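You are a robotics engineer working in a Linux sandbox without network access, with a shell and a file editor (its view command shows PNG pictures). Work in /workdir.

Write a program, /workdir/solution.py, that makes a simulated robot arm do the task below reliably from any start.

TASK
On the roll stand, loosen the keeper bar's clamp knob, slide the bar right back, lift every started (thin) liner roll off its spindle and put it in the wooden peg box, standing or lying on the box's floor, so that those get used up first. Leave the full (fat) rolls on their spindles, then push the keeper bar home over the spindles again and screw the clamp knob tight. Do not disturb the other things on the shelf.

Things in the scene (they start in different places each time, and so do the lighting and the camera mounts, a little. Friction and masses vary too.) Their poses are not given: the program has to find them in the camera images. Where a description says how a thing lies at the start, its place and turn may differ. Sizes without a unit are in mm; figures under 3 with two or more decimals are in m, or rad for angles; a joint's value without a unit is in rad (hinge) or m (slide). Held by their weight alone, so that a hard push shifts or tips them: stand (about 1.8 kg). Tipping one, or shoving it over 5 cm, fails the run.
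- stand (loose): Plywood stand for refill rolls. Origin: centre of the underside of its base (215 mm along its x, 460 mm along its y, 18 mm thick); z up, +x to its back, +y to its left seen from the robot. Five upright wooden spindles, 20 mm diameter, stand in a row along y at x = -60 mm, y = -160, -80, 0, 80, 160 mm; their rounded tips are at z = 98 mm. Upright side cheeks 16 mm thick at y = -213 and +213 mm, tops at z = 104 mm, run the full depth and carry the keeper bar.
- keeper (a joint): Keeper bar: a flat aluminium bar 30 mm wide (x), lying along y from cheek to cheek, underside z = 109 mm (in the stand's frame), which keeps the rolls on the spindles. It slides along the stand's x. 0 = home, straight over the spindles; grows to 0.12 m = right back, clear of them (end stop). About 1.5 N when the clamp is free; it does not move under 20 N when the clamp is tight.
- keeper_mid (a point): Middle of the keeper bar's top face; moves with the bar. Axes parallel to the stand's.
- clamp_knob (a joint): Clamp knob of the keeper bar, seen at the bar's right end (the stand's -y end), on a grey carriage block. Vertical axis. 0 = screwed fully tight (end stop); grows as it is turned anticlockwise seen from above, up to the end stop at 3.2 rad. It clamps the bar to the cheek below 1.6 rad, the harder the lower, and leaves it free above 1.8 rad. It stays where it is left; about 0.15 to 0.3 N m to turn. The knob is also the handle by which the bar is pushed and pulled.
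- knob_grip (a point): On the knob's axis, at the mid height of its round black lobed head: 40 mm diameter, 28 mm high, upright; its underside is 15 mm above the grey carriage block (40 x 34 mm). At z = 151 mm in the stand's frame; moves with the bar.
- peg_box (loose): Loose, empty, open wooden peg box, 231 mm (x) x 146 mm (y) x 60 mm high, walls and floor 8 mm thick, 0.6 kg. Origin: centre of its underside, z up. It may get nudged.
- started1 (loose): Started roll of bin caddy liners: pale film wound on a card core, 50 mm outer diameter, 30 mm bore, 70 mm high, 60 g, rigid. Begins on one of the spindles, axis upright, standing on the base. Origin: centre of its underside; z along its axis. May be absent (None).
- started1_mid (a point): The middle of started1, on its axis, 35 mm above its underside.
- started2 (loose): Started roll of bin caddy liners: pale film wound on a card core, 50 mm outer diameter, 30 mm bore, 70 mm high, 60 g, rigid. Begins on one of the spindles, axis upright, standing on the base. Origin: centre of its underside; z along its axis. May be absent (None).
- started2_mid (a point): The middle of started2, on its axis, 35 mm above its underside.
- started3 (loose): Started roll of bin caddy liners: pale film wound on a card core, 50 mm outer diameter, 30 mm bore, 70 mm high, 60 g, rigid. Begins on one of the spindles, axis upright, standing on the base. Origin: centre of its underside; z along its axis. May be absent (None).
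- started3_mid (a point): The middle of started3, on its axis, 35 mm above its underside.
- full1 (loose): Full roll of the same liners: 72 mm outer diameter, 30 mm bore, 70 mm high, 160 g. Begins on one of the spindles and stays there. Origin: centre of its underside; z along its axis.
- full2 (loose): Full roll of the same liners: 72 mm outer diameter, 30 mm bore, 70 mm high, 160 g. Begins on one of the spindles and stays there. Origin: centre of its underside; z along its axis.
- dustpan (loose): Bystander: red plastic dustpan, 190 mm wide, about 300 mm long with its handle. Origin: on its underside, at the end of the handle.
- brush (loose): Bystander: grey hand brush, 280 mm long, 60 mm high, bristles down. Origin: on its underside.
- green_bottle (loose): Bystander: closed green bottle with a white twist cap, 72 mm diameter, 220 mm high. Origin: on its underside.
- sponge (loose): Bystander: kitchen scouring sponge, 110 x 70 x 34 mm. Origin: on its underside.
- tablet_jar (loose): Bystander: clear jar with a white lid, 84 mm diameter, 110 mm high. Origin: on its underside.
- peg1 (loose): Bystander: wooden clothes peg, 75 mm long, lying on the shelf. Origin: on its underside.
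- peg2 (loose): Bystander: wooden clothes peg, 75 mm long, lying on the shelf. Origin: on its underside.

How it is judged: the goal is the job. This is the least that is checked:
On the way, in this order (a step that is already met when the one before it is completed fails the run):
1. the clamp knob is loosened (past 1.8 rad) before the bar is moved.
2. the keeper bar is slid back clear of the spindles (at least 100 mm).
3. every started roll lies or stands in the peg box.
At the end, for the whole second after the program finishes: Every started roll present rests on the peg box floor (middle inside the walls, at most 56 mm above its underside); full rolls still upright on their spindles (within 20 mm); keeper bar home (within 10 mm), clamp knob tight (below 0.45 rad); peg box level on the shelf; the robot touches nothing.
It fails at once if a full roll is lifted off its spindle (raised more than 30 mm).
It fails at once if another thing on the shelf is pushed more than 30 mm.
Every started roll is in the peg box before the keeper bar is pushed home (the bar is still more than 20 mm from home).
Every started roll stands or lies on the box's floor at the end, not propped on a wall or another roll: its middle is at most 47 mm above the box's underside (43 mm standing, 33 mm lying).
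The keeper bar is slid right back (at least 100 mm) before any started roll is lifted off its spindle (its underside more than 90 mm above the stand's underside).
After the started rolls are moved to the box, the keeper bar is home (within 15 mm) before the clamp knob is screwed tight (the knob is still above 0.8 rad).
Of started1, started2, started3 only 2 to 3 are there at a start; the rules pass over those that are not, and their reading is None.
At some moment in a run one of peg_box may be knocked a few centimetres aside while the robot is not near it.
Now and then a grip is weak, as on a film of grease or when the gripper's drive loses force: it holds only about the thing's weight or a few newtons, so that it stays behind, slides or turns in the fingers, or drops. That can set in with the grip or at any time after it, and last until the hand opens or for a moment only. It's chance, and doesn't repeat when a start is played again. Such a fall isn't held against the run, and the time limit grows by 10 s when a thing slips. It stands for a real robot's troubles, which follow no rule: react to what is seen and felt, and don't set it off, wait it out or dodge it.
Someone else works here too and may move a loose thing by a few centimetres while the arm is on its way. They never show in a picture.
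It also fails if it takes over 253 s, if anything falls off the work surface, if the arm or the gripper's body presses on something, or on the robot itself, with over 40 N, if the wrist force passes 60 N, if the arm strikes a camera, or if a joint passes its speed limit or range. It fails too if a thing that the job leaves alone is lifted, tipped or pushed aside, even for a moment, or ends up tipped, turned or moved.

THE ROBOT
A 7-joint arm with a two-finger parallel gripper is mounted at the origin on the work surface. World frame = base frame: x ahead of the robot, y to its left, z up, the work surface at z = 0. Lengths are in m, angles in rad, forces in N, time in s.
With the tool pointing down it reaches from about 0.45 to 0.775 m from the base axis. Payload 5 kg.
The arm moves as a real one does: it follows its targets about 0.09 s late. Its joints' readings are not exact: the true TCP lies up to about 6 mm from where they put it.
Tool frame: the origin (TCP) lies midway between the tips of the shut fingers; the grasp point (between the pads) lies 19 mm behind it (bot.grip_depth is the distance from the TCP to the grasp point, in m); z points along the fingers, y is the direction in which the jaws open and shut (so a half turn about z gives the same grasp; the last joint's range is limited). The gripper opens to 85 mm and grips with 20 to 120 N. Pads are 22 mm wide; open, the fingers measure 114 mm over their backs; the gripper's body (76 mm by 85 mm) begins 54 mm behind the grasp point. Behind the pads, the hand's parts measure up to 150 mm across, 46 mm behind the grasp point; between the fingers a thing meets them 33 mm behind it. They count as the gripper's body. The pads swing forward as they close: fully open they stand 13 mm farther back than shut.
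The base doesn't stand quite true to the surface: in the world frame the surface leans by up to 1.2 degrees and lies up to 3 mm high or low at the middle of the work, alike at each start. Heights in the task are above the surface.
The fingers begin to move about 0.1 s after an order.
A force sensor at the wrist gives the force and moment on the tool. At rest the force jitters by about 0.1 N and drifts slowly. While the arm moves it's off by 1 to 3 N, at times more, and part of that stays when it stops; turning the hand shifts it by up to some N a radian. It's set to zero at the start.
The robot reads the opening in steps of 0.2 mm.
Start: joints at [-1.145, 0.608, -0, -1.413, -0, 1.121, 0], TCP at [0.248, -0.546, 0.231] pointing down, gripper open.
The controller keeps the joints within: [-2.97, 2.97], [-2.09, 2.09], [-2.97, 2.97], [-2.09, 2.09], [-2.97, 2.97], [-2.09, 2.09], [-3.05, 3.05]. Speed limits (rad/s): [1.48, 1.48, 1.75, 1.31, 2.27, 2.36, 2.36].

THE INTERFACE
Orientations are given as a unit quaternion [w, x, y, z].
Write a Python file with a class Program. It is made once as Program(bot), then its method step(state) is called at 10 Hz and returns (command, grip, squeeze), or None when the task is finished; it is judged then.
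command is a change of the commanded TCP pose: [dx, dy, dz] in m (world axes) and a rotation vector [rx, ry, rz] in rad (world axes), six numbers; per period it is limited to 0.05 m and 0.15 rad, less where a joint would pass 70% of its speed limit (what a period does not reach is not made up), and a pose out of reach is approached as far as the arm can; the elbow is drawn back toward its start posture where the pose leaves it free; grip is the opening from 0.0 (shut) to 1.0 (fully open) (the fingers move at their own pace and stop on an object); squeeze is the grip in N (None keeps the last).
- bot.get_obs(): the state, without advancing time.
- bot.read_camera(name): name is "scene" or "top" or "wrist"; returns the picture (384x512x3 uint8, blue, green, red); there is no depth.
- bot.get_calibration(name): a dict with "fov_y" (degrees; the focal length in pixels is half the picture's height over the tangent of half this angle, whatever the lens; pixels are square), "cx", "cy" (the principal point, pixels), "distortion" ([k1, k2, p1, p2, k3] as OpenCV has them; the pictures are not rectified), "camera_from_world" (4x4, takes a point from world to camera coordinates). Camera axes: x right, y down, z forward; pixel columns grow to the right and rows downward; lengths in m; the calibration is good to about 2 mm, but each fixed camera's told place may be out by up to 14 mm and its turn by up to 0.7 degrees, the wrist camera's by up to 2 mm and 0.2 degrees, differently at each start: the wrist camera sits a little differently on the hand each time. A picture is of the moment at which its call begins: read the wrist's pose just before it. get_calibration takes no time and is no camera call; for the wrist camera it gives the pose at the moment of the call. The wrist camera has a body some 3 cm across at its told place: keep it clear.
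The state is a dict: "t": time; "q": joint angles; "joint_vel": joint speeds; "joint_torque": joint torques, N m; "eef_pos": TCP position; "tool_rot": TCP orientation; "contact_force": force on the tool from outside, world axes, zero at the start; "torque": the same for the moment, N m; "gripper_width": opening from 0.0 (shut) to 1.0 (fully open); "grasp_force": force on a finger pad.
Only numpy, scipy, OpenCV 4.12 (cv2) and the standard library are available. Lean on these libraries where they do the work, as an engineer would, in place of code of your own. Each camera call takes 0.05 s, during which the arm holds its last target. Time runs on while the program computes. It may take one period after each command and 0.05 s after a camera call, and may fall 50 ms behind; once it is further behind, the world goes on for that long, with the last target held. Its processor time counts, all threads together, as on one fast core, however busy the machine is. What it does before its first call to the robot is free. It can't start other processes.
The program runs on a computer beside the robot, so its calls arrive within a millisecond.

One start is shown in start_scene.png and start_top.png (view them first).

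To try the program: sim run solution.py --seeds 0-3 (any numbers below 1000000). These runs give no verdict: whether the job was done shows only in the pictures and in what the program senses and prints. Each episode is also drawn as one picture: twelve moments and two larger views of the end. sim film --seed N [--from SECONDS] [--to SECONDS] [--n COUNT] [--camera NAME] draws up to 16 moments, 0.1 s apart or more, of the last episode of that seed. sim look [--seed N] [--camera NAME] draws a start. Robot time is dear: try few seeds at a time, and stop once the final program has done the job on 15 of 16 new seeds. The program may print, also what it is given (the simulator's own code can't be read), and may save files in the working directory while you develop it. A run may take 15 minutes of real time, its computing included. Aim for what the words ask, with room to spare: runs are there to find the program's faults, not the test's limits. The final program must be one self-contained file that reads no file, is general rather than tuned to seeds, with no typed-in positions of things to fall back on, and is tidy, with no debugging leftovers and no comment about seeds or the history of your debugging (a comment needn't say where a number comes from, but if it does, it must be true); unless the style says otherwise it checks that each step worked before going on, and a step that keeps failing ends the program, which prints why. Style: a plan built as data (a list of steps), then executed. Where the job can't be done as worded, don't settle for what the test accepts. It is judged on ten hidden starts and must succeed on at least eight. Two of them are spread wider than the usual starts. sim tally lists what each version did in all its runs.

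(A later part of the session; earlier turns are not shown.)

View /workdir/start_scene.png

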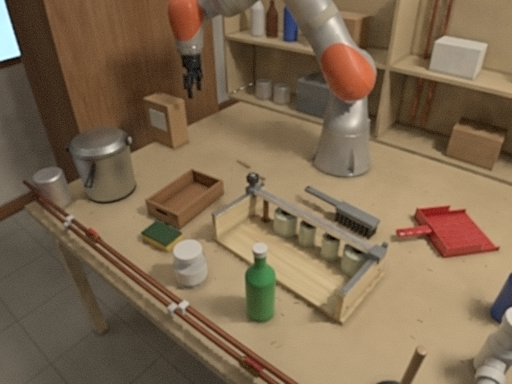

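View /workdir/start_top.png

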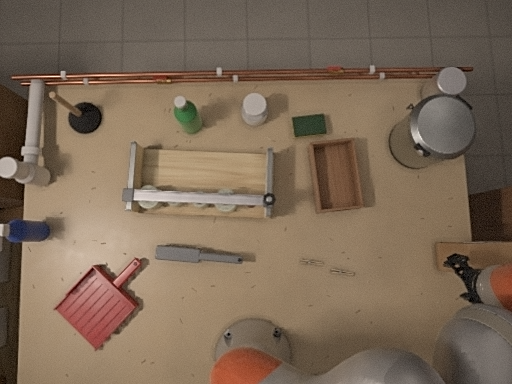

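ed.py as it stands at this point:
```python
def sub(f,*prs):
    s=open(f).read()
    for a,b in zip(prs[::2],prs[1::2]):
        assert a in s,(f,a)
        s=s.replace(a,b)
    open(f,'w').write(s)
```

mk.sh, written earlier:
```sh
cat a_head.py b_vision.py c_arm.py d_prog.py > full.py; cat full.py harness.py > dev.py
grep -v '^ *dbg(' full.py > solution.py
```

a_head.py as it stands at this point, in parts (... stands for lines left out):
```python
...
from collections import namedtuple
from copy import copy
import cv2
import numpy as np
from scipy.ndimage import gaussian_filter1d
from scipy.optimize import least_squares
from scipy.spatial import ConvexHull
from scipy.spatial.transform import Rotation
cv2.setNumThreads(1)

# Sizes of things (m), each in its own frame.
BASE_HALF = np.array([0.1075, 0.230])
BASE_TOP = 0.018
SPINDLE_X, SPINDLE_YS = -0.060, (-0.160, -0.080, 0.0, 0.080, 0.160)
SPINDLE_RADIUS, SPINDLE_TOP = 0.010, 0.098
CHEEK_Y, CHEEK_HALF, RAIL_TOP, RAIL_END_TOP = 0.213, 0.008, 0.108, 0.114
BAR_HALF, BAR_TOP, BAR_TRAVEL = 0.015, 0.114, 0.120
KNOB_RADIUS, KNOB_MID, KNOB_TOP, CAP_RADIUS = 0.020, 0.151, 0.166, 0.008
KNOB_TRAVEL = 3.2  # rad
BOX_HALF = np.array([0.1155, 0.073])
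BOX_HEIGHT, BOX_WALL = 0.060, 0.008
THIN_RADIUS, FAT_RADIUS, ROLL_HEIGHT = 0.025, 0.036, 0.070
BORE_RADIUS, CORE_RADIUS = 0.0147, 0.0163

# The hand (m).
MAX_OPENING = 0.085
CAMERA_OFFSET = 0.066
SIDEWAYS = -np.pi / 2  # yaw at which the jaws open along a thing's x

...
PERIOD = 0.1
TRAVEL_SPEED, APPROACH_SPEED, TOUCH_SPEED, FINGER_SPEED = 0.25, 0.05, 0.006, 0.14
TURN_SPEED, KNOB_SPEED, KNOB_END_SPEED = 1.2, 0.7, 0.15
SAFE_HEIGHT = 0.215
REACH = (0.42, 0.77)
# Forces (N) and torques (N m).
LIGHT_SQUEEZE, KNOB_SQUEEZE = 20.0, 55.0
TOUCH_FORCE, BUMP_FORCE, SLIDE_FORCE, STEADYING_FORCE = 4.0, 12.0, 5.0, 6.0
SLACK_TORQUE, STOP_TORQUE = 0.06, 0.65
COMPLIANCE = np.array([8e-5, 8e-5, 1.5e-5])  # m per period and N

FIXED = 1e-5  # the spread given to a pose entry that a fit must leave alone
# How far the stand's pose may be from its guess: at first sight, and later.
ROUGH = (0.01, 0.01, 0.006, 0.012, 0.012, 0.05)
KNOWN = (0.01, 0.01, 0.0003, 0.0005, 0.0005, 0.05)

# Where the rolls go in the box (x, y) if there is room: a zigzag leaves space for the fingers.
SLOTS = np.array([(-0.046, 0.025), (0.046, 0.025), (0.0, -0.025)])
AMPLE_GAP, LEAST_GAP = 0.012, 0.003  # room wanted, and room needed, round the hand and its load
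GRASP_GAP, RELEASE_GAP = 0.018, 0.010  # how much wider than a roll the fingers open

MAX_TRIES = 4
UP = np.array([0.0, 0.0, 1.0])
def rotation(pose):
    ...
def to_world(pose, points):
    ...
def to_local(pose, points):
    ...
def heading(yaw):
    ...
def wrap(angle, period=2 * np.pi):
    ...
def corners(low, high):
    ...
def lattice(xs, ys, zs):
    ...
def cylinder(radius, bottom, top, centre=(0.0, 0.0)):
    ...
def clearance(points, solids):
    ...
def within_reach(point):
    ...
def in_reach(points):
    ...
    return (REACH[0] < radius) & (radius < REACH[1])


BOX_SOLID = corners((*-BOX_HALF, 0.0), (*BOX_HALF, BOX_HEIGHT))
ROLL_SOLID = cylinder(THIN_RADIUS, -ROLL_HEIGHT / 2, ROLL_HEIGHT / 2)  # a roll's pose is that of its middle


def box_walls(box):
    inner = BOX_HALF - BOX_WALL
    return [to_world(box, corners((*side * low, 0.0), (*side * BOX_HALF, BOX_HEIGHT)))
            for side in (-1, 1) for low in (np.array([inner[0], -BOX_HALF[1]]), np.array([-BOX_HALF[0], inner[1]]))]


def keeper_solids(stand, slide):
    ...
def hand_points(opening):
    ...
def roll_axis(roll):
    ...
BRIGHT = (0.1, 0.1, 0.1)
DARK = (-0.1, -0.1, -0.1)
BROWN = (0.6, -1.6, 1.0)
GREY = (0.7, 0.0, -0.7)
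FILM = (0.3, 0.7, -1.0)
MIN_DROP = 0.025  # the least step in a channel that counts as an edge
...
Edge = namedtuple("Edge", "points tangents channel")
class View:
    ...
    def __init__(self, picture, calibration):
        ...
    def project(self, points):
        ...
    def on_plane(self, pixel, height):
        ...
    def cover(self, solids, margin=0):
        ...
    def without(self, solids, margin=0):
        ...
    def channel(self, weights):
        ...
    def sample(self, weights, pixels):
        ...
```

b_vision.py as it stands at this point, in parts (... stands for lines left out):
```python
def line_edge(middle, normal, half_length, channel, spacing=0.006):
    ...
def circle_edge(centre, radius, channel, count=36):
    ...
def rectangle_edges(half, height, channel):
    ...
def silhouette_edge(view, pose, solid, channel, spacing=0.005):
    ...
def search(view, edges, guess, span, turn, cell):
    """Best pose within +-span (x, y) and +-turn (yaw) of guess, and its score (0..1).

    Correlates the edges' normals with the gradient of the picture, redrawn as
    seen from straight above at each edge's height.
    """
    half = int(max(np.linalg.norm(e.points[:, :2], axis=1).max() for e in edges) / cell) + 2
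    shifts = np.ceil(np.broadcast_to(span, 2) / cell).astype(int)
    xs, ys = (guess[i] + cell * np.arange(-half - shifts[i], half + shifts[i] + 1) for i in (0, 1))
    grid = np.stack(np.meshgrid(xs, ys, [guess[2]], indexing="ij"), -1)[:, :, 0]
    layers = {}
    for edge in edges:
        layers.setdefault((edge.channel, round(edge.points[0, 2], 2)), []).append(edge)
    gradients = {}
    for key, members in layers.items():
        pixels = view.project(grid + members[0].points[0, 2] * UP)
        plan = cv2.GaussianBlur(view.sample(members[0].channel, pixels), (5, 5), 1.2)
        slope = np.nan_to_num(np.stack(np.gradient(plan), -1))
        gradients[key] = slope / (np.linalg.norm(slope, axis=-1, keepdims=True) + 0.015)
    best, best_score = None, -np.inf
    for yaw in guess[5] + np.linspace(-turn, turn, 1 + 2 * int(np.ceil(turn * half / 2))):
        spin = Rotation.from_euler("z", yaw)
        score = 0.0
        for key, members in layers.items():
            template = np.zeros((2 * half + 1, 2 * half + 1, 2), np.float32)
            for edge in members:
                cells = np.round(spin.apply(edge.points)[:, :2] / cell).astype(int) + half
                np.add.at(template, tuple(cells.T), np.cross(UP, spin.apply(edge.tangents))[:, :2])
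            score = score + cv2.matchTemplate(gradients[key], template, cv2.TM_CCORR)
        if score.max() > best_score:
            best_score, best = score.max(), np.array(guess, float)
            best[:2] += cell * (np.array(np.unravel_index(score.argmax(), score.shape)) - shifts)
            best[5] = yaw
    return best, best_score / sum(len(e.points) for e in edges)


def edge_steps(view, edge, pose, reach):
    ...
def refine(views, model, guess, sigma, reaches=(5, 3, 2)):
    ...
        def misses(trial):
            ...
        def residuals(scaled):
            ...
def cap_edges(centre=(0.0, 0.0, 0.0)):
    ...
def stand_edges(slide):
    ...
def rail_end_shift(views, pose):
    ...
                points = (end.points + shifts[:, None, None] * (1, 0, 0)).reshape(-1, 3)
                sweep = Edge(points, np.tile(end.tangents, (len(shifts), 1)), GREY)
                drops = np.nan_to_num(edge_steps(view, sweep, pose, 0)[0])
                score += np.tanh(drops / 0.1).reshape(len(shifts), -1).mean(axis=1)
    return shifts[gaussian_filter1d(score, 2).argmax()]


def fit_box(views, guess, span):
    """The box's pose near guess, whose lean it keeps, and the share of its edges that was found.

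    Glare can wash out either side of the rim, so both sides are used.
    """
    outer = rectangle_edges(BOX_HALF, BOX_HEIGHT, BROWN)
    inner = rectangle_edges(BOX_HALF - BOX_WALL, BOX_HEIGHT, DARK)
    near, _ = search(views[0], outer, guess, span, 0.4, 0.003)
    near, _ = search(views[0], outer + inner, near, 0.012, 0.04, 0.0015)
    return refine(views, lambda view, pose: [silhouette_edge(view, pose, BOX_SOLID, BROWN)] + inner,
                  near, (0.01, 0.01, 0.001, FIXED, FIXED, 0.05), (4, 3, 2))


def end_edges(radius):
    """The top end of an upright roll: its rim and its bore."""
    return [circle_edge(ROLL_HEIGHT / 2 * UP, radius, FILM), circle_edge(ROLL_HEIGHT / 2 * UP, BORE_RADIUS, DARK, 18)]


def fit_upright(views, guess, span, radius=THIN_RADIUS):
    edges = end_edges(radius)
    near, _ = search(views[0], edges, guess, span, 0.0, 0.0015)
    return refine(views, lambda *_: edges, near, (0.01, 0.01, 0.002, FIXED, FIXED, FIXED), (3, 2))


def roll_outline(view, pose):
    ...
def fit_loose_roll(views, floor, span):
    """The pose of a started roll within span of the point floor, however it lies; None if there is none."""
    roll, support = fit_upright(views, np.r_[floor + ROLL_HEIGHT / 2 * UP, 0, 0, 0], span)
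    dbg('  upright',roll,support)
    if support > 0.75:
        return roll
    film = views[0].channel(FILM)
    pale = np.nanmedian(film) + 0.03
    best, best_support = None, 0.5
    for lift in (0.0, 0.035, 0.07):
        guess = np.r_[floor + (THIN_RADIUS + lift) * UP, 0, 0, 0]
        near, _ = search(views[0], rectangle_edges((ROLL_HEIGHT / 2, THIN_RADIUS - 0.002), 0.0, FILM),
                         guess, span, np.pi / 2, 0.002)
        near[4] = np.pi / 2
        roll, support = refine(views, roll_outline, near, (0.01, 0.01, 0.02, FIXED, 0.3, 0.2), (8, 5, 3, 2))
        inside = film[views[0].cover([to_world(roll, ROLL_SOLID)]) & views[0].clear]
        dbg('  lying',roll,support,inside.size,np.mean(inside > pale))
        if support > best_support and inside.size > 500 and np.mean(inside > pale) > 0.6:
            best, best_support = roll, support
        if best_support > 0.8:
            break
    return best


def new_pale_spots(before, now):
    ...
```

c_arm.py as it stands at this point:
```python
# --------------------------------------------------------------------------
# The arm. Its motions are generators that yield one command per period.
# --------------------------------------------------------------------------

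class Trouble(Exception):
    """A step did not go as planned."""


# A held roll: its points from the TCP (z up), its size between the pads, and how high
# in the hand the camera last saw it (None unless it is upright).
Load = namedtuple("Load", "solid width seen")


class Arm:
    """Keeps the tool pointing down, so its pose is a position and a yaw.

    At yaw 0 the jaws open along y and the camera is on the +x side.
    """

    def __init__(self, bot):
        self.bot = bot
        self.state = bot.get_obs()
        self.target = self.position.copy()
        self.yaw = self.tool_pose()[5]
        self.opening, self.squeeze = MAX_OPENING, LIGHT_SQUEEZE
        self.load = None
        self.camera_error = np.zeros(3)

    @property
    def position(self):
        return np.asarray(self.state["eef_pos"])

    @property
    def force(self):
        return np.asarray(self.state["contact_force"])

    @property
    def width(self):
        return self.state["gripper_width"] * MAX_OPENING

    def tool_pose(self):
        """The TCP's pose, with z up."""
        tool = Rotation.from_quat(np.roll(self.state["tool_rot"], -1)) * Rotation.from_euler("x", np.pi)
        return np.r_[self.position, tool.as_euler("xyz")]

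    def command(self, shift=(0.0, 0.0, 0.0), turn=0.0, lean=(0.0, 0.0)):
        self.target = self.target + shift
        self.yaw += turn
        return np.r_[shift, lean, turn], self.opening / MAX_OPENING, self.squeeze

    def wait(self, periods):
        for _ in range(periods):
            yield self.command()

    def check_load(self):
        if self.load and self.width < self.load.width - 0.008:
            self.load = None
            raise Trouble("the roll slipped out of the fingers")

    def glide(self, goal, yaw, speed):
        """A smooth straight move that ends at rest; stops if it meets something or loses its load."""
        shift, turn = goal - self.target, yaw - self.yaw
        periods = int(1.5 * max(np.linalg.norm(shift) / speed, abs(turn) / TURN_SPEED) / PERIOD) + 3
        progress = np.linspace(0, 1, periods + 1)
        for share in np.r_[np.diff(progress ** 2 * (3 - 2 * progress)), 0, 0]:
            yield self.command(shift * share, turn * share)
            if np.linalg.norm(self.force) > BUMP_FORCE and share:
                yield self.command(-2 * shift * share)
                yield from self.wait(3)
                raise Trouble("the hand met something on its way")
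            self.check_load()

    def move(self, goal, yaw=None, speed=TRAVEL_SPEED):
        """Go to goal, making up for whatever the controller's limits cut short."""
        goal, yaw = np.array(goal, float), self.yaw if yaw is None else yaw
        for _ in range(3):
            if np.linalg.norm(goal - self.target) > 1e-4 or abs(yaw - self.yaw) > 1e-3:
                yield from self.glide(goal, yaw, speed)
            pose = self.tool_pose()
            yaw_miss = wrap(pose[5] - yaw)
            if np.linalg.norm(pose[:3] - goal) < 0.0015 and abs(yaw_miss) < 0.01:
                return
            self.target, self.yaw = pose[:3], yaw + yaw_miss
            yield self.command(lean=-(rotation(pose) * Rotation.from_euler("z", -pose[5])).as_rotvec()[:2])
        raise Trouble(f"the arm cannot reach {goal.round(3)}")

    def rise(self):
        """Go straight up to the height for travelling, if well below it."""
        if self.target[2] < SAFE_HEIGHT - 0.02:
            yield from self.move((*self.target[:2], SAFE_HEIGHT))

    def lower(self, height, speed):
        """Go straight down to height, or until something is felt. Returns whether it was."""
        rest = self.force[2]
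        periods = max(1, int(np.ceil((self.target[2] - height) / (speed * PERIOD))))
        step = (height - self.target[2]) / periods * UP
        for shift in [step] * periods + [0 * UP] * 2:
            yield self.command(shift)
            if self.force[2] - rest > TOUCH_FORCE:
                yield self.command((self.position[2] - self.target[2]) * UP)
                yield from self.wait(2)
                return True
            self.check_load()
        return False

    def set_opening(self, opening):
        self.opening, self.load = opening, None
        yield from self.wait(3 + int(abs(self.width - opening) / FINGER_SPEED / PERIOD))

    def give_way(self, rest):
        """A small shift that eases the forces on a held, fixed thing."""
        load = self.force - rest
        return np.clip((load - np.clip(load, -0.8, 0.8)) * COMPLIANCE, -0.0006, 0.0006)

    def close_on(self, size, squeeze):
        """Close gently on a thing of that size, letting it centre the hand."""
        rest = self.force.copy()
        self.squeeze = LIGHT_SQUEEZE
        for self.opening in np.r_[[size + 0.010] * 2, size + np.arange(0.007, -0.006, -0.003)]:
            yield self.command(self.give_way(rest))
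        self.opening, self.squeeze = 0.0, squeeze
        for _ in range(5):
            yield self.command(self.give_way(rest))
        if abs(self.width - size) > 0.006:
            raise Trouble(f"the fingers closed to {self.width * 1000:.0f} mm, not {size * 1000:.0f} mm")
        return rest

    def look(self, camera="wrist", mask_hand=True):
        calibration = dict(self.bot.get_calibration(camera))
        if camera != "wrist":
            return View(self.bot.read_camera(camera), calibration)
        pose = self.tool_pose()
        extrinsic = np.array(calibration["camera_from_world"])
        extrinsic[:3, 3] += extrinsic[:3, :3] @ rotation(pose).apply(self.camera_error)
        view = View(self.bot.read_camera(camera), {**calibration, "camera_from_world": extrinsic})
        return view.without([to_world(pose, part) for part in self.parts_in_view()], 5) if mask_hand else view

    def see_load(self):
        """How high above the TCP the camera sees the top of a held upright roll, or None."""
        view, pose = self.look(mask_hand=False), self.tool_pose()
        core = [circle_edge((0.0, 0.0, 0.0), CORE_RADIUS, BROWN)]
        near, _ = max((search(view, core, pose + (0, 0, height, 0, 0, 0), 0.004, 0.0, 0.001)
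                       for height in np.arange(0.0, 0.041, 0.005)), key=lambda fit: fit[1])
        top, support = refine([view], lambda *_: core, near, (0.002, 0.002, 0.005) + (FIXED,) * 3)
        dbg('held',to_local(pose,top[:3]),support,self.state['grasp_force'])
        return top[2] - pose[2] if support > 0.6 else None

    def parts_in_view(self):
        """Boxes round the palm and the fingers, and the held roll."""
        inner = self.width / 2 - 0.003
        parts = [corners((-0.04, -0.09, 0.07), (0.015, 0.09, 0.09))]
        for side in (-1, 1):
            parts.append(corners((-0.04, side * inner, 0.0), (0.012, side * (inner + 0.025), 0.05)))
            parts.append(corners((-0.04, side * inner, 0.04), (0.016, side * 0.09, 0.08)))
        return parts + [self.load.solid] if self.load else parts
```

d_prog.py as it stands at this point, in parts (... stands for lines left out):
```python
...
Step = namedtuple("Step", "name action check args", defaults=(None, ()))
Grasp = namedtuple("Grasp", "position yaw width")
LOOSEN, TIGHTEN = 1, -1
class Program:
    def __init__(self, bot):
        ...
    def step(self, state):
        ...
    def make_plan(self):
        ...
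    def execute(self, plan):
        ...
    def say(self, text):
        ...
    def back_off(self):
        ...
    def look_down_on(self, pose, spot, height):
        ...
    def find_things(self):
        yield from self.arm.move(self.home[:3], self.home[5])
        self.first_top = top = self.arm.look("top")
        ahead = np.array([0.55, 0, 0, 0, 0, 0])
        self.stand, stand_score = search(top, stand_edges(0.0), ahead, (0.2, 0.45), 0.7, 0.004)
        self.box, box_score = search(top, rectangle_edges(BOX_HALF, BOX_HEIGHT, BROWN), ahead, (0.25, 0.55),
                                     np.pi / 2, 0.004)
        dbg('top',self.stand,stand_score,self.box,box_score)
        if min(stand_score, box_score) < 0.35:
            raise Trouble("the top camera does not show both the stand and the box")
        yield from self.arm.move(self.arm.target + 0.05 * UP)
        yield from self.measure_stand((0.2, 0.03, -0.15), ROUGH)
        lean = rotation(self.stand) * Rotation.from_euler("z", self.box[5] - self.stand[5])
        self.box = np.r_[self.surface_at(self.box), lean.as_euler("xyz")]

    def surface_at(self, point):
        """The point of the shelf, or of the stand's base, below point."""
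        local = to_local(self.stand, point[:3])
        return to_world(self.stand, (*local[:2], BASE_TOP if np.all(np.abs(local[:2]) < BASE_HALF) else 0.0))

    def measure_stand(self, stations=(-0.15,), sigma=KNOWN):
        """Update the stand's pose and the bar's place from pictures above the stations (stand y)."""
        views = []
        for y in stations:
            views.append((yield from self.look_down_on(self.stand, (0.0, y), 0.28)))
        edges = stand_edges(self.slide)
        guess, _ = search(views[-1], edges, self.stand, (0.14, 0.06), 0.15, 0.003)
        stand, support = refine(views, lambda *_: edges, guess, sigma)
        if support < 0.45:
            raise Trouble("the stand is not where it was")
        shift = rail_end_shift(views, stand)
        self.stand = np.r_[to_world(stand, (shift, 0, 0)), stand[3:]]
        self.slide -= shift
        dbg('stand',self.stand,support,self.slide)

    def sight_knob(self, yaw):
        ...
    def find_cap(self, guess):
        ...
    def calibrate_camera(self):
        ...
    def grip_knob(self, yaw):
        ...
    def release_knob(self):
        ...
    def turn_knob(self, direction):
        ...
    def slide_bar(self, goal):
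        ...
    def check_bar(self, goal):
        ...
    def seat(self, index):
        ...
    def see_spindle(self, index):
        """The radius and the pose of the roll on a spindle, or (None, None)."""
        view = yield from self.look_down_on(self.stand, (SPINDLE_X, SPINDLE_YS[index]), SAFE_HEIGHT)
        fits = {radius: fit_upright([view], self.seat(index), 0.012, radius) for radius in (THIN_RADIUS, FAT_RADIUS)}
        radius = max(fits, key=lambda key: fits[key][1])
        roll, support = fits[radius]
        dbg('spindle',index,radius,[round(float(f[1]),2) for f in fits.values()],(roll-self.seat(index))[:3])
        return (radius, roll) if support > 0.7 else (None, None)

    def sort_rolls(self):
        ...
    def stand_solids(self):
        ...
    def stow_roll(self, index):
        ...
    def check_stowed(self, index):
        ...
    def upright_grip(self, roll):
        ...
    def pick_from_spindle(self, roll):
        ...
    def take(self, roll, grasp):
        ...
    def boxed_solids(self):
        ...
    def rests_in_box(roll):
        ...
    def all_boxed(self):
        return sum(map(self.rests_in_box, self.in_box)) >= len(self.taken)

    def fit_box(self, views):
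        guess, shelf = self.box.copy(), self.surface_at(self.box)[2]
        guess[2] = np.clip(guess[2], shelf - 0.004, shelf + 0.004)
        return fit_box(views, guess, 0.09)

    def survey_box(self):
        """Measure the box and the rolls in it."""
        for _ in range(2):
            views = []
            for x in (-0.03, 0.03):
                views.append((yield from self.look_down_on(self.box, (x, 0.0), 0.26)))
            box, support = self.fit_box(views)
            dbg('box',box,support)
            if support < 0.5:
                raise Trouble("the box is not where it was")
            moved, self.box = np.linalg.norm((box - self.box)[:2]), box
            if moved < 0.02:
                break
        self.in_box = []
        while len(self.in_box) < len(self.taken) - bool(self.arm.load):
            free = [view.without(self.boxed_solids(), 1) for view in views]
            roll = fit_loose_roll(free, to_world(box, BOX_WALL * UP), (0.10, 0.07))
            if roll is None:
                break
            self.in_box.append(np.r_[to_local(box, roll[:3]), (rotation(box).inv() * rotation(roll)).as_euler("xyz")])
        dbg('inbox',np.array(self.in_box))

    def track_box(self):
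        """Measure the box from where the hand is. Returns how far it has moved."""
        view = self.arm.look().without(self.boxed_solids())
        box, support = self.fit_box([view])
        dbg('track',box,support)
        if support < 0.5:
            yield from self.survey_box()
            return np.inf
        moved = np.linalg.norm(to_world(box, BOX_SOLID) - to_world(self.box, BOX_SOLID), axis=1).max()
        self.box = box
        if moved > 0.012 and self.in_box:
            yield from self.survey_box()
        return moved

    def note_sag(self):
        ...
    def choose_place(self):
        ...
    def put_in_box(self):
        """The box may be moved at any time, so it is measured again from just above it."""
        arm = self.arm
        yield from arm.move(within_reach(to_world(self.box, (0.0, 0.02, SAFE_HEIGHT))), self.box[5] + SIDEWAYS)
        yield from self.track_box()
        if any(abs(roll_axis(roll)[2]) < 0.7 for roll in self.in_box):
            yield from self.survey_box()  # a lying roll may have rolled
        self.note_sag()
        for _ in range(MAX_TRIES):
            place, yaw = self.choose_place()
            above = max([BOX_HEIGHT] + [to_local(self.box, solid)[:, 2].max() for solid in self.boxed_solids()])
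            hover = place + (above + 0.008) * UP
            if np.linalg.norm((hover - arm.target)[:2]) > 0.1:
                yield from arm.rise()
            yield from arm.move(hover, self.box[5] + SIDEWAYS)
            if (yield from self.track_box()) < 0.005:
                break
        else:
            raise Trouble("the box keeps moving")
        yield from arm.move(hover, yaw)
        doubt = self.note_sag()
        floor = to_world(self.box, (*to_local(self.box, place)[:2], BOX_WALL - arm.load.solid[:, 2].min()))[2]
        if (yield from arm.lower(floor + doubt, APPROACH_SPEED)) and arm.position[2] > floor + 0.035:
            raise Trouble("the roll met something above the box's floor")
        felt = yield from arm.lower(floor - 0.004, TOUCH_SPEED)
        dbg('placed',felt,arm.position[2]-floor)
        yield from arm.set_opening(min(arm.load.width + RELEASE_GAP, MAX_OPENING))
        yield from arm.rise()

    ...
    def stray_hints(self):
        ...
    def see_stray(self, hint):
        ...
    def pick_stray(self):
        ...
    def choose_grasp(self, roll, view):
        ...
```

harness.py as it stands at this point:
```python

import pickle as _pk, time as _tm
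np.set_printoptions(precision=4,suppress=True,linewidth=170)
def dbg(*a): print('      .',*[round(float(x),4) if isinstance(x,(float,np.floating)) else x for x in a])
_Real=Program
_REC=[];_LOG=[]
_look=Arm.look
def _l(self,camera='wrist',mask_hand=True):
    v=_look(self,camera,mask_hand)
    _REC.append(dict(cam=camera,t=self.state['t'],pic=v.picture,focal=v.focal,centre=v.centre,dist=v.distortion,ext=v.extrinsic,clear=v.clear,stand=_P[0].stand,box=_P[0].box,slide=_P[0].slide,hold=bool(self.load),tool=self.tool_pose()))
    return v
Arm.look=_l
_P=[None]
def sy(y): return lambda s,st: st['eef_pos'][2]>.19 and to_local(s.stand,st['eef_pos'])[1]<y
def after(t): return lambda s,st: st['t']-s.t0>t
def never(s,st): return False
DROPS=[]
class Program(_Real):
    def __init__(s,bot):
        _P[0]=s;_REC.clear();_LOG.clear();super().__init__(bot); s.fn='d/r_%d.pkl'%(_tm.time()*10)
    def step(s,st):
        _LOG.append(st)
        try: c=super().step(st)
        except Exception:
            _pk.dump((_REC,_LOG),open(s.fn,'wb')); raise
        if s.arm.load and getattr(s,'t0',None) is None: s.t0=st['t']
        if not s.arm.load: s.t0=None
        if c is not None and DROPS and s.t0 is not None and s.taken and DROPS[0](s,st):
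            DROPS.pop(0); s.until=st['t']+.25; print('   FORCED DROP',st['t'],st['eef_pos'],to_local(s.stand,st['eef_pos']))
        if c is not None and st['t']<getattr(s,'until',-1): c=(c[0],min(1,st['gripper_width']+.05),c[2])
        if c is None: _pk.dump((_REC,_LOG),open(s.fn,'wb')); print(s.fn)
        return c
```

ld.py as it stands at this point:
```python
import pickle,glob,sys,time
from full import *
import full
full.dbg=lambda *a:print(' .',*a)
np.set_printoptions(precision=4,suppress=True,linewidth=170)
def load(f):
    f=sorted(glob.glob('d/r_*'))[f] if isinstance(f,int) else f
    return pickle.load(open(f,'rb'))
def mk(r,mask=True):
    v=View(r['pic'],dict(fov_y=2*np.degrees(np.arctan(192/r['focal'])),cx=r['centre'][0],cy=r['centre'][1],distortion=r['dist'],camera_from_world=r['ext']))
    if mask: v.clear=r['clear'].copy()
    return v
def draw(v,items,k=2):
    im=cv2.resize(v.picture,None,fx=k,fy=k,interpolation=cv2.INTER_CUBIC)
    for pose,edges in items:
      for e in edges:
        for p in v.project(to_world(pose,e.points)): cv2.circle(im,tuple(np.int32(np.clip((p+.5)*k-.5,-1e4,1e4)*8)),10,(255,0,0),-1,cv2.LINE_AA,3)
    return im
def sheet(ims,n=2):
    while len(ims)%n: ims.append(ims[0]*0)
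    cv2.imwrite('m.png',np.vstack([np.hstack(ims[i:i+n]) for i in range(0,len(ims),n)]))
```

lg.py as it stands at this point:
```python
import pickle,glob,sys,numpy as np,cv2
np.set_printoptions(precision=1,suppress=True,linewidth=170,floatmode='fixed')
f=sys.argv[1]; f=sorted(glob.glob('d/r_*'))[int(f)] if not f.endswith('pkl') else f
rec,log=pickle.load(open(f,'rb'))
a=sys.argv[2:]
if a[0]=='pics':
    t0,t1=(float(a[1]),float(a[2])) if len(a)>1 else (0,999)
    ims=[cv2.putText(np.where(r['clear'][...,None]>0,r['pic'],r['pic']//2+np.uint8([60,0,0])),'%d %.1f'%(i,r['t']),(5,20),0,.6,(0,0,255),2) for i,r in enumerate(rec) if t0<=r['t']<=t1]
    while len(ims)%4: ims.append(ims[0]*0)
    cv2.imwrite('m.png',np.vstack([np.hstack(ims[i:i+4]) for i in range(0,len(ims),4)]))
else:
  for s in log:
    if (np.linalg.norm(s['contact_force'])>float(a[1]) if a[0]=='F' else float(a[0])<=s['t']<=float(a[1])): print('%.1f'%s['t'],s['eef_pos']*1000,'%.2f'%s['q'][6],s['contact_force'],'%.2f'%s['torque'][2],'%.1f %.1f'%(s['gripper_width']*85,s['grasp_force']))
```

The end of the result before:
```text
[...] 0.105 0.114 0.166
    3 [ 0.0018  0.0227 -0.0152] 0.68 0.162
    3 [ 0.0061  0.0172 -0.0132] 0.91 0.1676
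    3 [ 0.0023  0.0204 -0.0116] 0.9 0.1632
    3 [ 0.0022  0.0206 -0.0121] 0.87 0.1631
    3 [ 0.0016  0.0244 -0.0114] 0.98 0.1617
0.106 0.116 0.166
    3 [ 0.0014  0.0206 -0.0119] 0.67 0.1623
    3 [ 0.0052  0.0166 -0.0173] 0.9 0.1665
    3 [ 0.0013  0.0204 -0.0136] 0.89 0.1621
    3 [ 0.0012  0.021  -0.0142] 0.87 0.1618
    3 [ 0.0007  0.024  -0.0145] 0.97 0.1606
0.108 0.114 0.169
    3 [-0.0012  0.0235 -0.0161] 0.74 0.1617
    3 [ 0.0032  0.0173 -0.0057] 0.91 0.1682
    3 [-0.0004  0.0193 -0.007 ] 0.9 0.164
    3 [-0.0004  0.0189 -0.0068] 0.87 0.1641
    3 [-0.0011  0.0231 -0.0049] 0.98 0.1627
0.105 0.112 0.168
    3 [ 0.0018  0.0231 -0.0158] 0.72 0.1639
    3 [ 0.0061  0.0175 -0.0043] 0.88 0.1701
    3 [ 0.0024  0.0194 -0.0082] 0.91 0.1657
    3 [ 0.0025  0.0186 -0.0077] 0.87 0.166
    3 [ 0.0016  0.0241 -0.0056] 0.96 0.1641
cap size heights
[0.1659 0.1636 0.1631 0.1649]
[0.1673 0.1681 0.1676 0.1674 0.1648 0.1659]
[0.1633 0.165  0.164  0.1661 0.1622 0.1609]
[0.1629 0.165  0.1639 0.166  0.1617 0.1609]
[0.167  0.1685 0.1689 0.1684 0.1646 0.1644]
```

```bash
cd /workdir; python3 - <<'E'
from ed import sub
sub('a_head.py',"0.213, 0.008, 0.108, 0.114","0.213, 0.008, 0.106, 0.113","0.015, 0.114, 0.120","0.015, 0.113, 0.120",
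"BORE_RADIUS, CORE_RADIUS = 0.0147, 0.0163","CORE_RADIUS = 0.0155","GREY = (","CORE = (0.25, -0.85, 0.45)  # brown and dark\nGREY = (",
"# How far the stand's pose may be from its guess: at first sight, and later.\nROUGH = (0.01, 0.01, 0.006, 0.012, 0.012, 0.05)\nKNOWN = (0.01, 0.01, 0.0003, 0.0005, 0.0005, 0.05)",
"# How far a pose may be from its guess: at first sight, and once its height and lean are known.\nROUGH = (0.01, 0.01, 0.006, 0.008, 0.008, 0.05)\nKNOWN = (0.01, 0.01, 0.0003, 0.0005, 0.0005, 0.05)")
sub('b_vision.py',"BORE_RADIUS, DARK, 18","CORE_RADIUS, CORE, 18","its rim and its bore","its rim and its card core","def fit_box(views, guess, span):","def fit_box(views, guess, sigma):",
"outer, guess, span, 0.4","outer, guess, 0.10, 0.4","near, (0.01, 0.01, 0.001, FIXED, FIXED, 0.05), (4, 3, 2))","near, sigma, (5, 3, 2))",
"The box's pose near guess, whose lean it keeps, and","The box's pose near guess, and","    if support > 0.75:\n        return roll","    if support > 0.62:\n        return roll",
"(0.01, 0.01, 0.002, FIXED, FIXED, FIXED), (3, 2))","(0.01, 0.01, 0.003, FIXED, FIXED, FIXED), (3, 2))")
sub('c_arm.py',"CORE_RADIUS, BROWN)]","CORE_RADIUS, CORE)]",'''        dbg('held',to_local(pose,top[:3]),support,self.state['grasp_force'])
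        return top[2] - pose[2] if support > 0.6 else None''','''        # The direction of the core is surer than its distance: follow it to the plane of the jaws.
        eye, seen = to_local(pose, view.position), to_local(pose, top[:3])
        height = eye[2] + (seen[2] - eye[2]) * eye[0] / (eye[0] - seen[0])
        dbg('held',height,seen,support,self.state['grasp_force'])
        return height if support > 0.5 else None''')
s=open('d_prog.py').read()
a=s.index("    def fit_box"); b=s.index("    def survey_box")
open('d_prog.py','w').write(s[:a]+s[b:])
sub('d_prog.py','''        yield from self.measure_stand((0.2, 0.03, -0.15), ROUGH)
        lean = rotation(self.stand) * Rotation.from_euler("z", self.box[5] - self.stand[5])
        self.box = np.r_[self.surface_at(self.box), lean.as_euler("xyz")]
''','''        yield from self.survey_box(ROUGH)
        yield from self.measure_stand((-0.29, 0.08, 0.19, -0.18), ROUGH)
''','''        local = to_local(self.stand, point[:3])
        return to_world(self.stand, (*local[:2], BASE_TOP if np.all(np.abs(local[:2]) < BASE_HALF) else 0.0))
''','''        nearest = min(self.stand, self.box, key=lambda pose: np.linalg.norm((pose[:3] - point)[:2]))
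        on_base = np.all(np.abs(to_local(self.stand, point)[:2]) < BASE_HALF)
        return to_world(nearest, (*to_local(nearest, point)[:2], BASE_TOP if on_base else 0.0))
''',"stations=(-0.15,)","stations=(-0.18,)",
'''    def survey_box(self):
        """Measure the box and the rolls in it."""
        for _ in range(2):''','''    def survey_box(self, sigma=KNOWN):
        """Measure the box and the rolls in it from well above."""
        for _ in range(2):''',"self.fit_box(views)","fit_box(views, self.box, sigma)",
'''            if support < 0.5:
                raise Trouble("the box is not where it was")
            moved, self.box = np.linalg.norm((box - self.box)[:2]), box
            if moved < 0.02:''','''            if support < 0.5:
                raise Trouble("the box is not where it was")
            moved, self.box = box_shift(self.box, box), box
            if moved < 0.03:''',
'''        view = self.arm.look().without(self.boxed_solids())
        box, support = self.fit_box([view])
        dbg('track',box,support)
        if support < 0.5:
            yield from self.survey_box()
            return np.inf
        moved = np.linalg.norm(to_world(box, BOX_SOLID) - to_world(self.box, BOX_SOLID), axis=1).max()
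        self.box = box
        if moved > 0.012 and self.in_box:
            yield from self.survey_box()
        return moved
''','''        before = self.box
        box, support = fit_box([self.arm.look().without(self.boxed_solids())], before, KNOWN)
        dbg('track',box,support)
        if support > 0.5:
            self.box = box
        if support <= 0.5 or (self.in_box and box_shift(before, box) > 0.012):
            yield from self.survey_box()
        return box_shift(before, self.box)
''','''            if np.linalg.norm((hover - arm.target)[:2]) > 0.1:
                yield from arm.rise()
''','',"if support > 0.7 else (None","if support > 0.62 else (None",
"        yield from arm.move(hover, yaw)\n","        yield from arm.move(hover, yaw)\n")
sub('a_head.py','''def box_walls(box):''','''def box_shift(old, new):
    """How far the box's corners lie apart, at most, between two poses."""
    return np.linalg.norm((to_world(new, BOX_SOLID) - to_world(old, BOX_SOLID))[:, :2], axis=1).max()


def box_walls(box):''')
sub('harness.py',"pic=v.picture","pic=v.picture","s.fn='d/r_%d.pkl'%(_tm.time()*10)","s.fn='d/r_%d_%d.pkl'%(_tm.time(),int(abs(bot.get_calibration('top')['camera_from_world'][0][3])*1e7)%1000)",
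"_pk.dump((_REC,_LOG),open(s.fn,'wb'))","_dump(s.fn)","        if c is None:","        if c is None or 250<st['t']<250.2:","_P=[None]","""_P=[None]
def _dump(fn):
    _pk.dump(([{**r,'pic':cv2.imencode('.png',r['pic'])[1],'clear':np.packbits(r['clear'])} for r in _REC[:150]],_LOG),open(fn,'wb'))""")
sub('ld.py',"    return pickle.load(open(f,'rb'))","""    rec,log=pickle.load(open(f,'rb'))
    for r in rec:
        if r['pic'].ndim<3: r['pic']=cv2.imdecode(r['pic'],1); r['clear']=np.unpackbits(r['clear']).reshape(384,512)>0
    return rec,log""")
sub('lg.py',"rec,log=pickle.load(open(f,'rb'))","import ld; rec,log=ld.load(f); np.set_printoptions(precision=1,floatmode='fixed')")
E
sh mk.sh; sim run dev.py --seeds 5,7 > o1.txt; grep -v -E "again|done: box any|spindle " o1.txt
```

```text
seed 5: ran (144.37 s, 2.77 s of it while the program computed)
  peaks (forces smoothed over 0.04 s; joint_speed as a share of its limit): {'wrist_N': 12.85, 'joint_speed': 0.58}; upsets: ['peg_box knocked at 20.5 s']
  printed:
          . top [ 0.622   0.18    0.      0.      0.     -0.0636] 0.6873 [ 0.582  -0.308   0.      0.      0.     -0.0561] 0.5864
          . box [ 0.5853 -0.3113 -0.0015  0.0019 -0.0049 -0.0471] 0.8861
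          . inbox []
          . stand [ 0.6195  0.1806  0.0039  0.0074  0.     -0.0318] 0.8798 -0.001
     14.1 s  done: find the stand and the box
          . cap [ 0.5523 -0.0311  0.1684] [ 0.0005  0.0005 -0.    ] 1.0
          . cap [ 0.5519 -0.0316  0.1684] [ 0.0002  0.     -0.    ] 1.0
          . camerr [ 0.0002 -0.0002 -0.    ]
     23.1 s  done: calibrate the wrist camera on the knob
          . cap [ 0.5521 -0.0313  0.1684] [ 0.0004  0.0003 -0.    ] 1.0
          . cap [ 0.5523 -0.0316  0.1684] [ 0.0002 -0.0002 -0.    ] 1.0
          . turned 3.225
     34.3 s  done: loosen the knob
          . cap [ 0.5525 -0.0311  0.1684] [ 0.0008  0.0005 -0.    ] 1.0
          . cap [ 0.5528 -0.0312  0.1684] [ 0.0003 -0.0001 -0.    ] 1.0
          . slid 0.0013 1
          . stand [ 0.6223  0.1813  0.004   0.0074  0.     -0.0424] 0.8175 0.119
     47.6 s  done: slide the bar back
     54.2 s  done: tell the started rolls from the full ones
          . held 0.0332 [-0.0035 -0.0007  0.0274] 0.9444 20.5884
          . track [ 0.6498 -0.3276 -0.0011  0.0019 -0.005  -0.0481] 0.7847
          . held 0.0333 [-0.004  -0.0008  0.0268] 1.0 20.8343
          . place [-0.048   0.024   0.0472] 0.0151
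          . track [ 0.6498 -0.328  -0.001   0.0019 -0.005  -0.0474] 0.7913
          . held 0.0333 [-0.0041 -0.0008  0.0266] 1.0 20.8361
          . placed True -0.0005
          . box [ 0.6493 -0.3275 -0.0007  0.0019 -0.005  -0.0465] 0.8745
          .   upright [ 0.6012 -0.3001  0.0426 -0.     -0.      0.    ] 0.8148
          . inbox [[-0.0491  0.0253  0.0435 -0.0017  0.0051  0.0464]]
          . held 0.0337 [-0.0041 -0.0009  0.027 ] 0.9444 20.5545
          . track [ 0.6499 -0.3273 -0.0005  0.0019 -0.005  -0.0478] 0.8056
          . held 0.0338 [-0.0042 -0.0009  0.0269] 1.0 20.878
          . place [0.044  0.024  0.0472] 0.016
          . track [ 0.6502 -0.3278 -0.0001  0.0019 -0.005  -0.0462] 0.7836
          . held 0.0339 [-0.0043 -0.0009  0.0269] 1.0 20.8809
          . placed True -0.0004
          . box [ 0.6494 -0.3275 -0.0001  0.002  -0.005  -0.0466] 0.8822
          .   upright [ 0.6014 -0.3001  0.0428 -0.     -0.      0.    ] 0.787
          .   upright [ 0.6931 -0.3047  0.0439  0.      0.     -0.    ] 0.7963
          . inbox [[-0.049   0.0252  0.0431 -0.0017  0.0051  0.0466]
     [ 0.0429  0.0249  0.0438 -0.0017  0.0051  0.0466]]
          . held 0.0367 [-0.0051 -0.0006  0.0285] 0.9722 22.4737
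          . track [ 0.6499 -0.3273 -0.      0.002  -0.005  -0.0482] 0.8222
          . held 0.0369 [-0.0051 -0.0006  0.0288] 0.9167 21.6368
          . place [ 0.    -0.024  0.047] 0.0129
          . track [ 0.6507 -0.3276  0.0001  0.002  -0.005  -0.047 ] 0.5926
          . held 0.037 [-0.0051 -0.0006  0.0289] 0.9722 21.6357
          . placed False -0.0039
          . box [ 0.6494 -0.3274  0.      0.002  -0.0051 -0.0465] 0.8977
          .   upright [ 0.6014 -0.3001  0.0433 -0.     -0.      0.    ] 0.7222
          .   upright [ 0.6458 -0.3486  0.0429  0.     -0.     -0.    ] 0.8333
          .   upright [ 0.6931 -0.3047  0.0441  0.      0.     -0.    ] 0.7685
          . inbox [[-0.0489  0.0251  0.0435 -0.0018  0.0052  0.0465]
     [-0.0024 -0.0212  0.043  -0.0018  0.0052  0.0465]
     [ 0.0428  0.0249  0.0438 -0.0018  0.0052  0.0465]]
          . cap [ 0.6725 -0.0353  0.1684] [ 0.0003 -0.0001 -0.    ] 1.0
          . cap [ 0.6726 -0.0352  0.1684] [ 0.0001  0.0001 -0.    ] 1.0
          . slid -0.0001 0
          . stand [ 0.6205  0.181   0.0039  0.0074  0.     -0.0331] 0.9225 -0.001
    126.0 s  done: push the bar home
          . cap [ 0.553  -0.0315  0.1683] [ 0.0006 -0.0005 -0.    ] 1.0
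          . cap [ 0.5531 -0.0313  0.1683] [ 0.0001  0.0002 -0.    ] 1.0
          . turned -3.225
    141.2 s  done: tighten the knob
          . stand [ 0.6202  0.181   0.0039  0.0074  0.     -0.0328] 0.9437 -0.001
    142.5 s  done: see that the bar stayed home
    142.5 s  the job is done
    d/r_1799225843_786.pkl
seed 7: ran (152.12 s, 3.32 s of it while the program computed)
  peaks (forces smoothed over 0.04 s; joint_speed as a share of its limit): {'wrist_N': 13.43, 'joint_speed': 0.47}; upsets: ['peg_box knocked at 12.3 s']
  printed:
          . top [ 0.626   0.22    0.      0.      0.     -0.0318] 0.6806 [ 0.434  -0.36    0.      0.      0.     -0.2805] 0.5894
          . box [ 0.437  -0.3574 -0.003   0.0026 -0.0019 -0.298 ] 0.89
          . inbox []
          . stand [ 0.6326  0.2212  0.0056  0.009   0.0022 -0.0517] 0.937 -0.002
     13.8 s  done: find the stand and the box
          . cap [0.5583 0.0072 0.1698] [-0.0017 -0.003  -0.    ] 1.0
          . cap [0.5601 0.0099 0.1698] [ 0.0002 -0.0003 -0.    ] 1.0
          . camerr [-0.0014  0.0008  0.    ]
     22.9 s  done: calibrate the wrist camera on the knob
          . cap [0.5592 0.0086 0.1698] [-0.0008 -0.0017 -0.    ] 1.0
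          . cap [0.5594 0.0083 0.1698] [ 0.0002 -0.0003 -0.    ] 1.0
          . turned 3.105
     33.2 s  done: loosen the knob
          . cap [0.5595 0.0088 0.1698] [-0.0004 -0.0014 -0.    ] 1.0
          . cap [0.5598 0.0087 0.1698] [ 0.0003 -0.0001 -0.    ] 1.0
          . slid 0.0027 1
          . stand [ 0.6329  0.2201  0.0055  0.009   0.0022 -0.059 ] 0.8583 0.119
     46.2 s  done: slide the bar back
     52.8 s  done: tell the started rolls from the full ones
          . held 0.0352 [-0.0003  0.0004  0.0347] 0.8056 20.5417
          . track [ 0.3838 -0.3421 -0.0031  0.0026 -0.0019 -0.3008] 0.8083
          . held 0.0316 [ 0.0023 -0.0003  0.0353] 0.8333 20.8542
          . place [-0.048   0.024   0.0509] 0.015
          . track [ 0.3847 -0.3426 -0.0031  0.0026 -0.0019 -0.2983] 0.7436
          . held 0.0328 [ 0.0008 -0.0011  0.0341] 0.75 20.8591
          . placed False -0.004
          . box [ 0.3833 -0.3419 -0.0034  0.0026 -0.0019 -0.2981] 0.8958
          .   upright [ 0.3445 -0.3043  0.0407  0.     -0.     -0.    ] 0.713
          . inbox [[-0.0481  0.0247  0.0441 -0.002   0.0026  0.298 ]]
          . held 0.0365 [-0.0008 -0.0001  0.0352] 0.7778 20.4837
          . track [ 0.384  -0.342  -0.0034  0.0027 -0.0019 -0.298 ] 0.8077
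          . held 0.0337 [ 0.0009 -0.001   0.035 ] 0.75 20.9199
          . place [0.044  0.024  0.0501] 0.016
          . track [ 0.3843 -0.3423 -0.0035  0.0027 -0.0019 -0.3012] 0.8333
          . held 0.0343 [ 0.0002 -0.0012  0.0346] 0.8056 20.9259
          . placed False -0.004
          . box [ 0.3833 -0.3419 -0.0036  0.0027 -0.0019 -0.2975] 0.8938
          .   upright [ 0.3445 -0.3042  0.0404 -0.     -0.     -0.    ] 0.713
          .   upright [ 0.4322 -0.3306  0.0397  0.      0.      0.    ] 0.8241
          . inbox [[-0.0481  0.0247  0.044  -0.002   0.0026  0.2975]
     [ 0.0436  0.0253  0.0431 -0.002   0.0026  0.2975]]
          . held 0.0367 [-0.0013 -0.001   0.0346] 0.8889 20.3617
          . track [ 0.384  -0.3418 -0.0036  0.0027 -0.0019 -0.298 ] 0.8077
          . held 0.0344 [ 0.0004 -0.0009  0.0351] 0.7222 6.4659
          . place [ 0.     -0.024   0.0496] 0.0131
          . track [ 0.3847 -0.3421 -0.0037  0.0027 -0.0019 -0.2983] 0.546
          . held 0.0334 [ 0.0018 -0.0001  0.0363] 0.8056 6.4614
          . placed False -0.004
          . box [ 0.3833 -0.342  -0.0038  0.0028 -0.0019 -0.2981] 0.9073
          .   upright [ 0.3745 -0.3633  0.0392  0.      0.     -0.    ] 0.7593
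          .   upright [ 0.3443 -0.3044  0.0403  0.     -0.     -0.    ] 0.7222
          .   upright [ 0.4321 -0.3306  0.04    0.      0.     -0.    ] 0.8056
          . inbox [[-0.0021 -0.0228  0.0431 -0.0021  0.0026  0.2981]
     [-0.0482  0.0247  0.0441 -0.0021  0.0026  0.2981]
     [ 0.0433  0.0253  0.0437 -0.0021  0.0026  0.2981]]
          . cap [0.679  0.0024 0.1695] [-0.0005 -0.0001 -0.    ] 1.0
          . cap [0.6791 0.0024 0.1695] [ 0.0001 -0.     -0.    ] 1.0
          . slid -0.0001 0
          . stand [ 0.6315  0.2201  0.0055  0.009   0.0022 -0.0499] 0.9097 -0.0015
    133.7 s  done: push the bar home
          . cap [0.5599 0.0083 0.1698] [ 0.0001 -0.0007 -0.    ] 1.0
          . cap [0.56   0.0084 0.1698] [ 0.0001  0.0001 -0.    ] 1.0
          . turned -3.225
    148.8 s  done: tighten the knob
          . stand [ 0.6312  0.2202  0.0056  0.009   0.0022 -0.0506] 0.875 -0.0015
    150.1 s  done: see that the bar stayed home
    150.1 s  the job is done
    d/r_1799225844_566.pkl
seed 5 drawn, picture: /workdir/pics/film_12_5.png
seed 7 drawn, picture: /workdir/pics/film_12_7.png
2 run
```

```bash
cd /workdir; cat > t9.py <<'E'
from ld import *
import full
full.dbg=lambda *a:None
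cases=[]
for f in (-1,-2,-3):
    rec,log=load(f)
    rs=[r for r in rec if r['cam']=='wrist' and not r['hold'] and r['tool'][2]>.24 and r['tool'][1]<-.15 and r['t']>60 and r['clear'].sum()<384*512][-2:]
    vs=[mk(r) for r in rs]; b=rs[-1]['box']
    for s in SLOTS: cases.append((vs,np.r_[to_world(b,(*s,.043)),0,0,0]))
    cases.append((vs,np.r_[to_world(b,(-.06,-.035,.043)),0,0,0]))
for name,ch,rad,ro in [('DARK',DARK,.0147,.025),('DARK',DARK,.0152,.025),('BROWN',BROWN,.0163,.025),('BROWN',BROWN,.0155,.025),('BROWN',BROWN,.015,.025),('CORE',CORE,.015,.025),('CORE',CORE,.0145,.025),('RED',(0,-1,1),.015,.025),('CORE',CORE,.015,.0255),('CORE',CORE,.015,.026),('none',None,0,.025),('none',None,0,.026)]:
    full.end_edges=lambda r:[circle_edge(.035*UP,ro,FILM)]+([circle_edge(.035*UP,rad,ch,18)] if ch else [])
    print(name,rad,ro,np.array([fit_upright(vs,g,.012)[1] for vs,g in cases]).round(2))
E
python3 t9.py
```

```text
DARK 0.0147 0.025 [0.75 0.94 0.78 0.22 0.92 0.9  0.86 0.2  0.94 0.88 0.92 0.22]
DARK 0.0152 0.025 [0.77 0.93 0.81 0.2  0.81 0.83 0.82 0.19 0.94 0.9  0.85 0.27]
BROWN 0.0163 0.025 [0.7  0.8  0.68 0.16 0.76 0.81 0.81 0.18 0.85 0.82 0.88 0.2 ]
BROWN 0.0155 0.025 [0.69 0.74 0.73 0.16 0.77 0.82 0.83 0.19 0.88 0.85 0.93 0.2 ]
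BROWN 0.015 0.025 [0.64 0.76 0.78 0.16 0.71 0.78 0.9  0.19 0.84 0.82 0.86 0.24]
CORE 0.015 0.025 [0.75 0.93 0.81 0.19 0.88 0.88 0.84 0.22 0.94 0.91 0.91 0.2 ]
CORE 0.0145 0.025 [0.75 0.94 0.76 0.23 0.9  0.91 0.86 0.23 0.94 0.88 0.92 0.23]
RED 0.015 0.025 [0.78 0.91 0.83 0.24 0.84 0.87 0.85 0.2  0.94 0.9  0.88 0.21]
CORE 0.015 0.0255 [0.77 0.94 0.78 0.21 0.87 0.91 0.84 0.19 0.93 0.89 0.88 0.21]
CORE 0.015 0.026 [0.77 0.93 0.77 0.22 0.78 0.86 0.82 0.25 0.81 0.89 0.86 0.17]
none 0 0.025 [0.76 0.93 0.83 0.25 0.86 0.89 0.94 0.26 0.88 0.9  0.96 0.28]
none 0 0.026 [0.85 0.89 0.88 0.36 0.78 0.86 0.96 0.19 0.76 0.9  0.93 0.24]
```

```bash
cd /workdir; python3 - <<'E'
from ed import sub
sub('a_head.py',"CORE_RADIUS = 0.0155","CORE_RADIUS = 0.0148")
sub('b_vision.py','''    roll, support = fit_upright(views, np.r_[floor + ROLL_HEIGHT / 2 * UP, 0, 0, 0], span)
    dbg('  upright',roll,support)
    if support > 0.62:
        return roll
''','''    best, best_support = fit_upright(views, np.r_[floor + ROLL_HEIGHT / 2 * UP, 0, 0, 0], span)
    dbg('  upright',best,best_support)
    if best_support > 0.7:
        return best
''','''    best, best_support = None, 0.5
    for lift in (0.0, 0.035, 0.07):''','''    for lift, slope in ((0.0, 0.0), (0.018, 0.7), (0.018, -0.7), (0.04, 0.0), (0.075, 0.0)):''',"near[4] = np.pi / 2","near[4] = np.pi / 2 + slope","            break\n    return best\n","            break\n    return best if best_support > 0.5 else None\n")
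sub('harness.py',"        if not s.arm.load: s.t0=None","""        if not s.arm.load: s.t0=None
        s.nc=getattr(s,'nc',0)+1 if s.arm.opening==0 else 0
        w=s.nc>4 and st['grasp_force']<.7*s.arm.squeeze
        if w!=getattr(s,'w',False): print('   WEAK' if w else '   weak over',round(st['t'],1),round(st['grasp_force'],1),round(s.arm.width,4),st['eef_pos'],bool(s.arm.load))
        s.w=w""")
E
sh mk.sh; cat > sm.sh <<'E'
grep -E "^seed.*:|peaks|trouble|STOP|job is|WEAK|weak|FORCED|hints|Error|File|placed|d/r_|lying|still|grasp" $1
E
sim run dev.py --seeds 9-14 > o2.txt; sh sm.sh o2.txt
```

```text
seed 9: ran (146.11 s, 2.86 s of it while the program computed)
  peaks (forces smoothed over 0.04 s; joint_speed as a share of its limit): {'wrist_N': 17.1, 'joint_speed': 0.48}; upsets: ['peg_box knocked at 41.4 s', 'peg_box was moved 22 mm at 61.9 s']
          . placed True -0.0028
          . placed True -0.0007
          . placed True -0.0025
    144.3 s  the job is done
    d/r_1799226107_912.pkl
seed 10: ran (144.72 s, 2.42 s of it while the program computed)
  peaks (forces smoothed over 0.04 s; joint_speed as a share of its limit): {'wrist_N': 16.42, 'joint_speed': 0.48}; upsets: ['peg_box knocked at 49.7 s']
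          . placed True -0.0005
          . placed True -0.0014
          . placed True -0.003
    142.8 s  the job is done
    d/r_1799226107_672.pkl
seed 11: ran (142.31 s, 2.61 s of it while the program computed)
  peaks (forces smoothed over 0.04 s; joint_speed as a share of its limit): {'wrist_N': 18.04, 'joint_speed': 0.48}; upsets: ['peg_box knocked at 27.2 s']
          . placed True -0.0017
          . placed True -0.0021
          . placed True -0.0022
    140.5 s  the job is done
    d/r_1799226107_262.pkl
seed 12: ran (140.12 s, 2.62 s of it while the program computed)
  peaks (forces smoothed over 0.04 s; joint_speed as a share of its limit): {'wrist_N': 23.87, 'joint_speed': 0.48}; upsets: ['peg_box knocked at 10.1 s']
          . placed True 0.0016
          . placed True 0.0007
          . placed True -0.0019
    138.4 s  the job is done
    d/r_1799226107_454.pkl
seed 13: ran (150.16 s, 2.26 s of it while the program computed)
  peaks (forces smoothed over 0.04 s; joint_speed as a share of its limit): {'wrist_N': 21.16, 'joint_speed': 0.53}; upsets: ['peg_box knocked at 51.2 s', 'peg_box was moved 32 mm at 61.6 s']
          . placed True -0.0014
          . placed True -0.0012
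          . placed True -0.0024
    148.4 s  the job is done
    d/r_1799226303_924.pkl
seed 14: ran (140.87 s, 2.27 s of it while the program computed)
  peaks (forces smoothed over 0.04 s; joint_speed as a share of its limit): {'wrist_N': 18.2, 'joint_speed': 0.48}; upsets: ['peg_box knocked at 19.4 s']
          . placed True -0.0023
          . placed True -0.0005
          . placed True -0.0008
    139.2 s  the job is done
    d/r_1799226318_748.pkl
seed 9 drawn, picture: /workdir/pics/film_18_9.png
seed 10 drawn, picture: /workdir/pics/film_18_10.png
seed 11 drawn, picture: /workdir/pics/film_18_11.png
seed 12 drawn, picture: /workdir/pics/film_18_12.png
seed 13 drawn, picture: /workdir/pics/film_18_13.png
seed 14 drawn, picture: /workdir/pics/film_18_14.png
```

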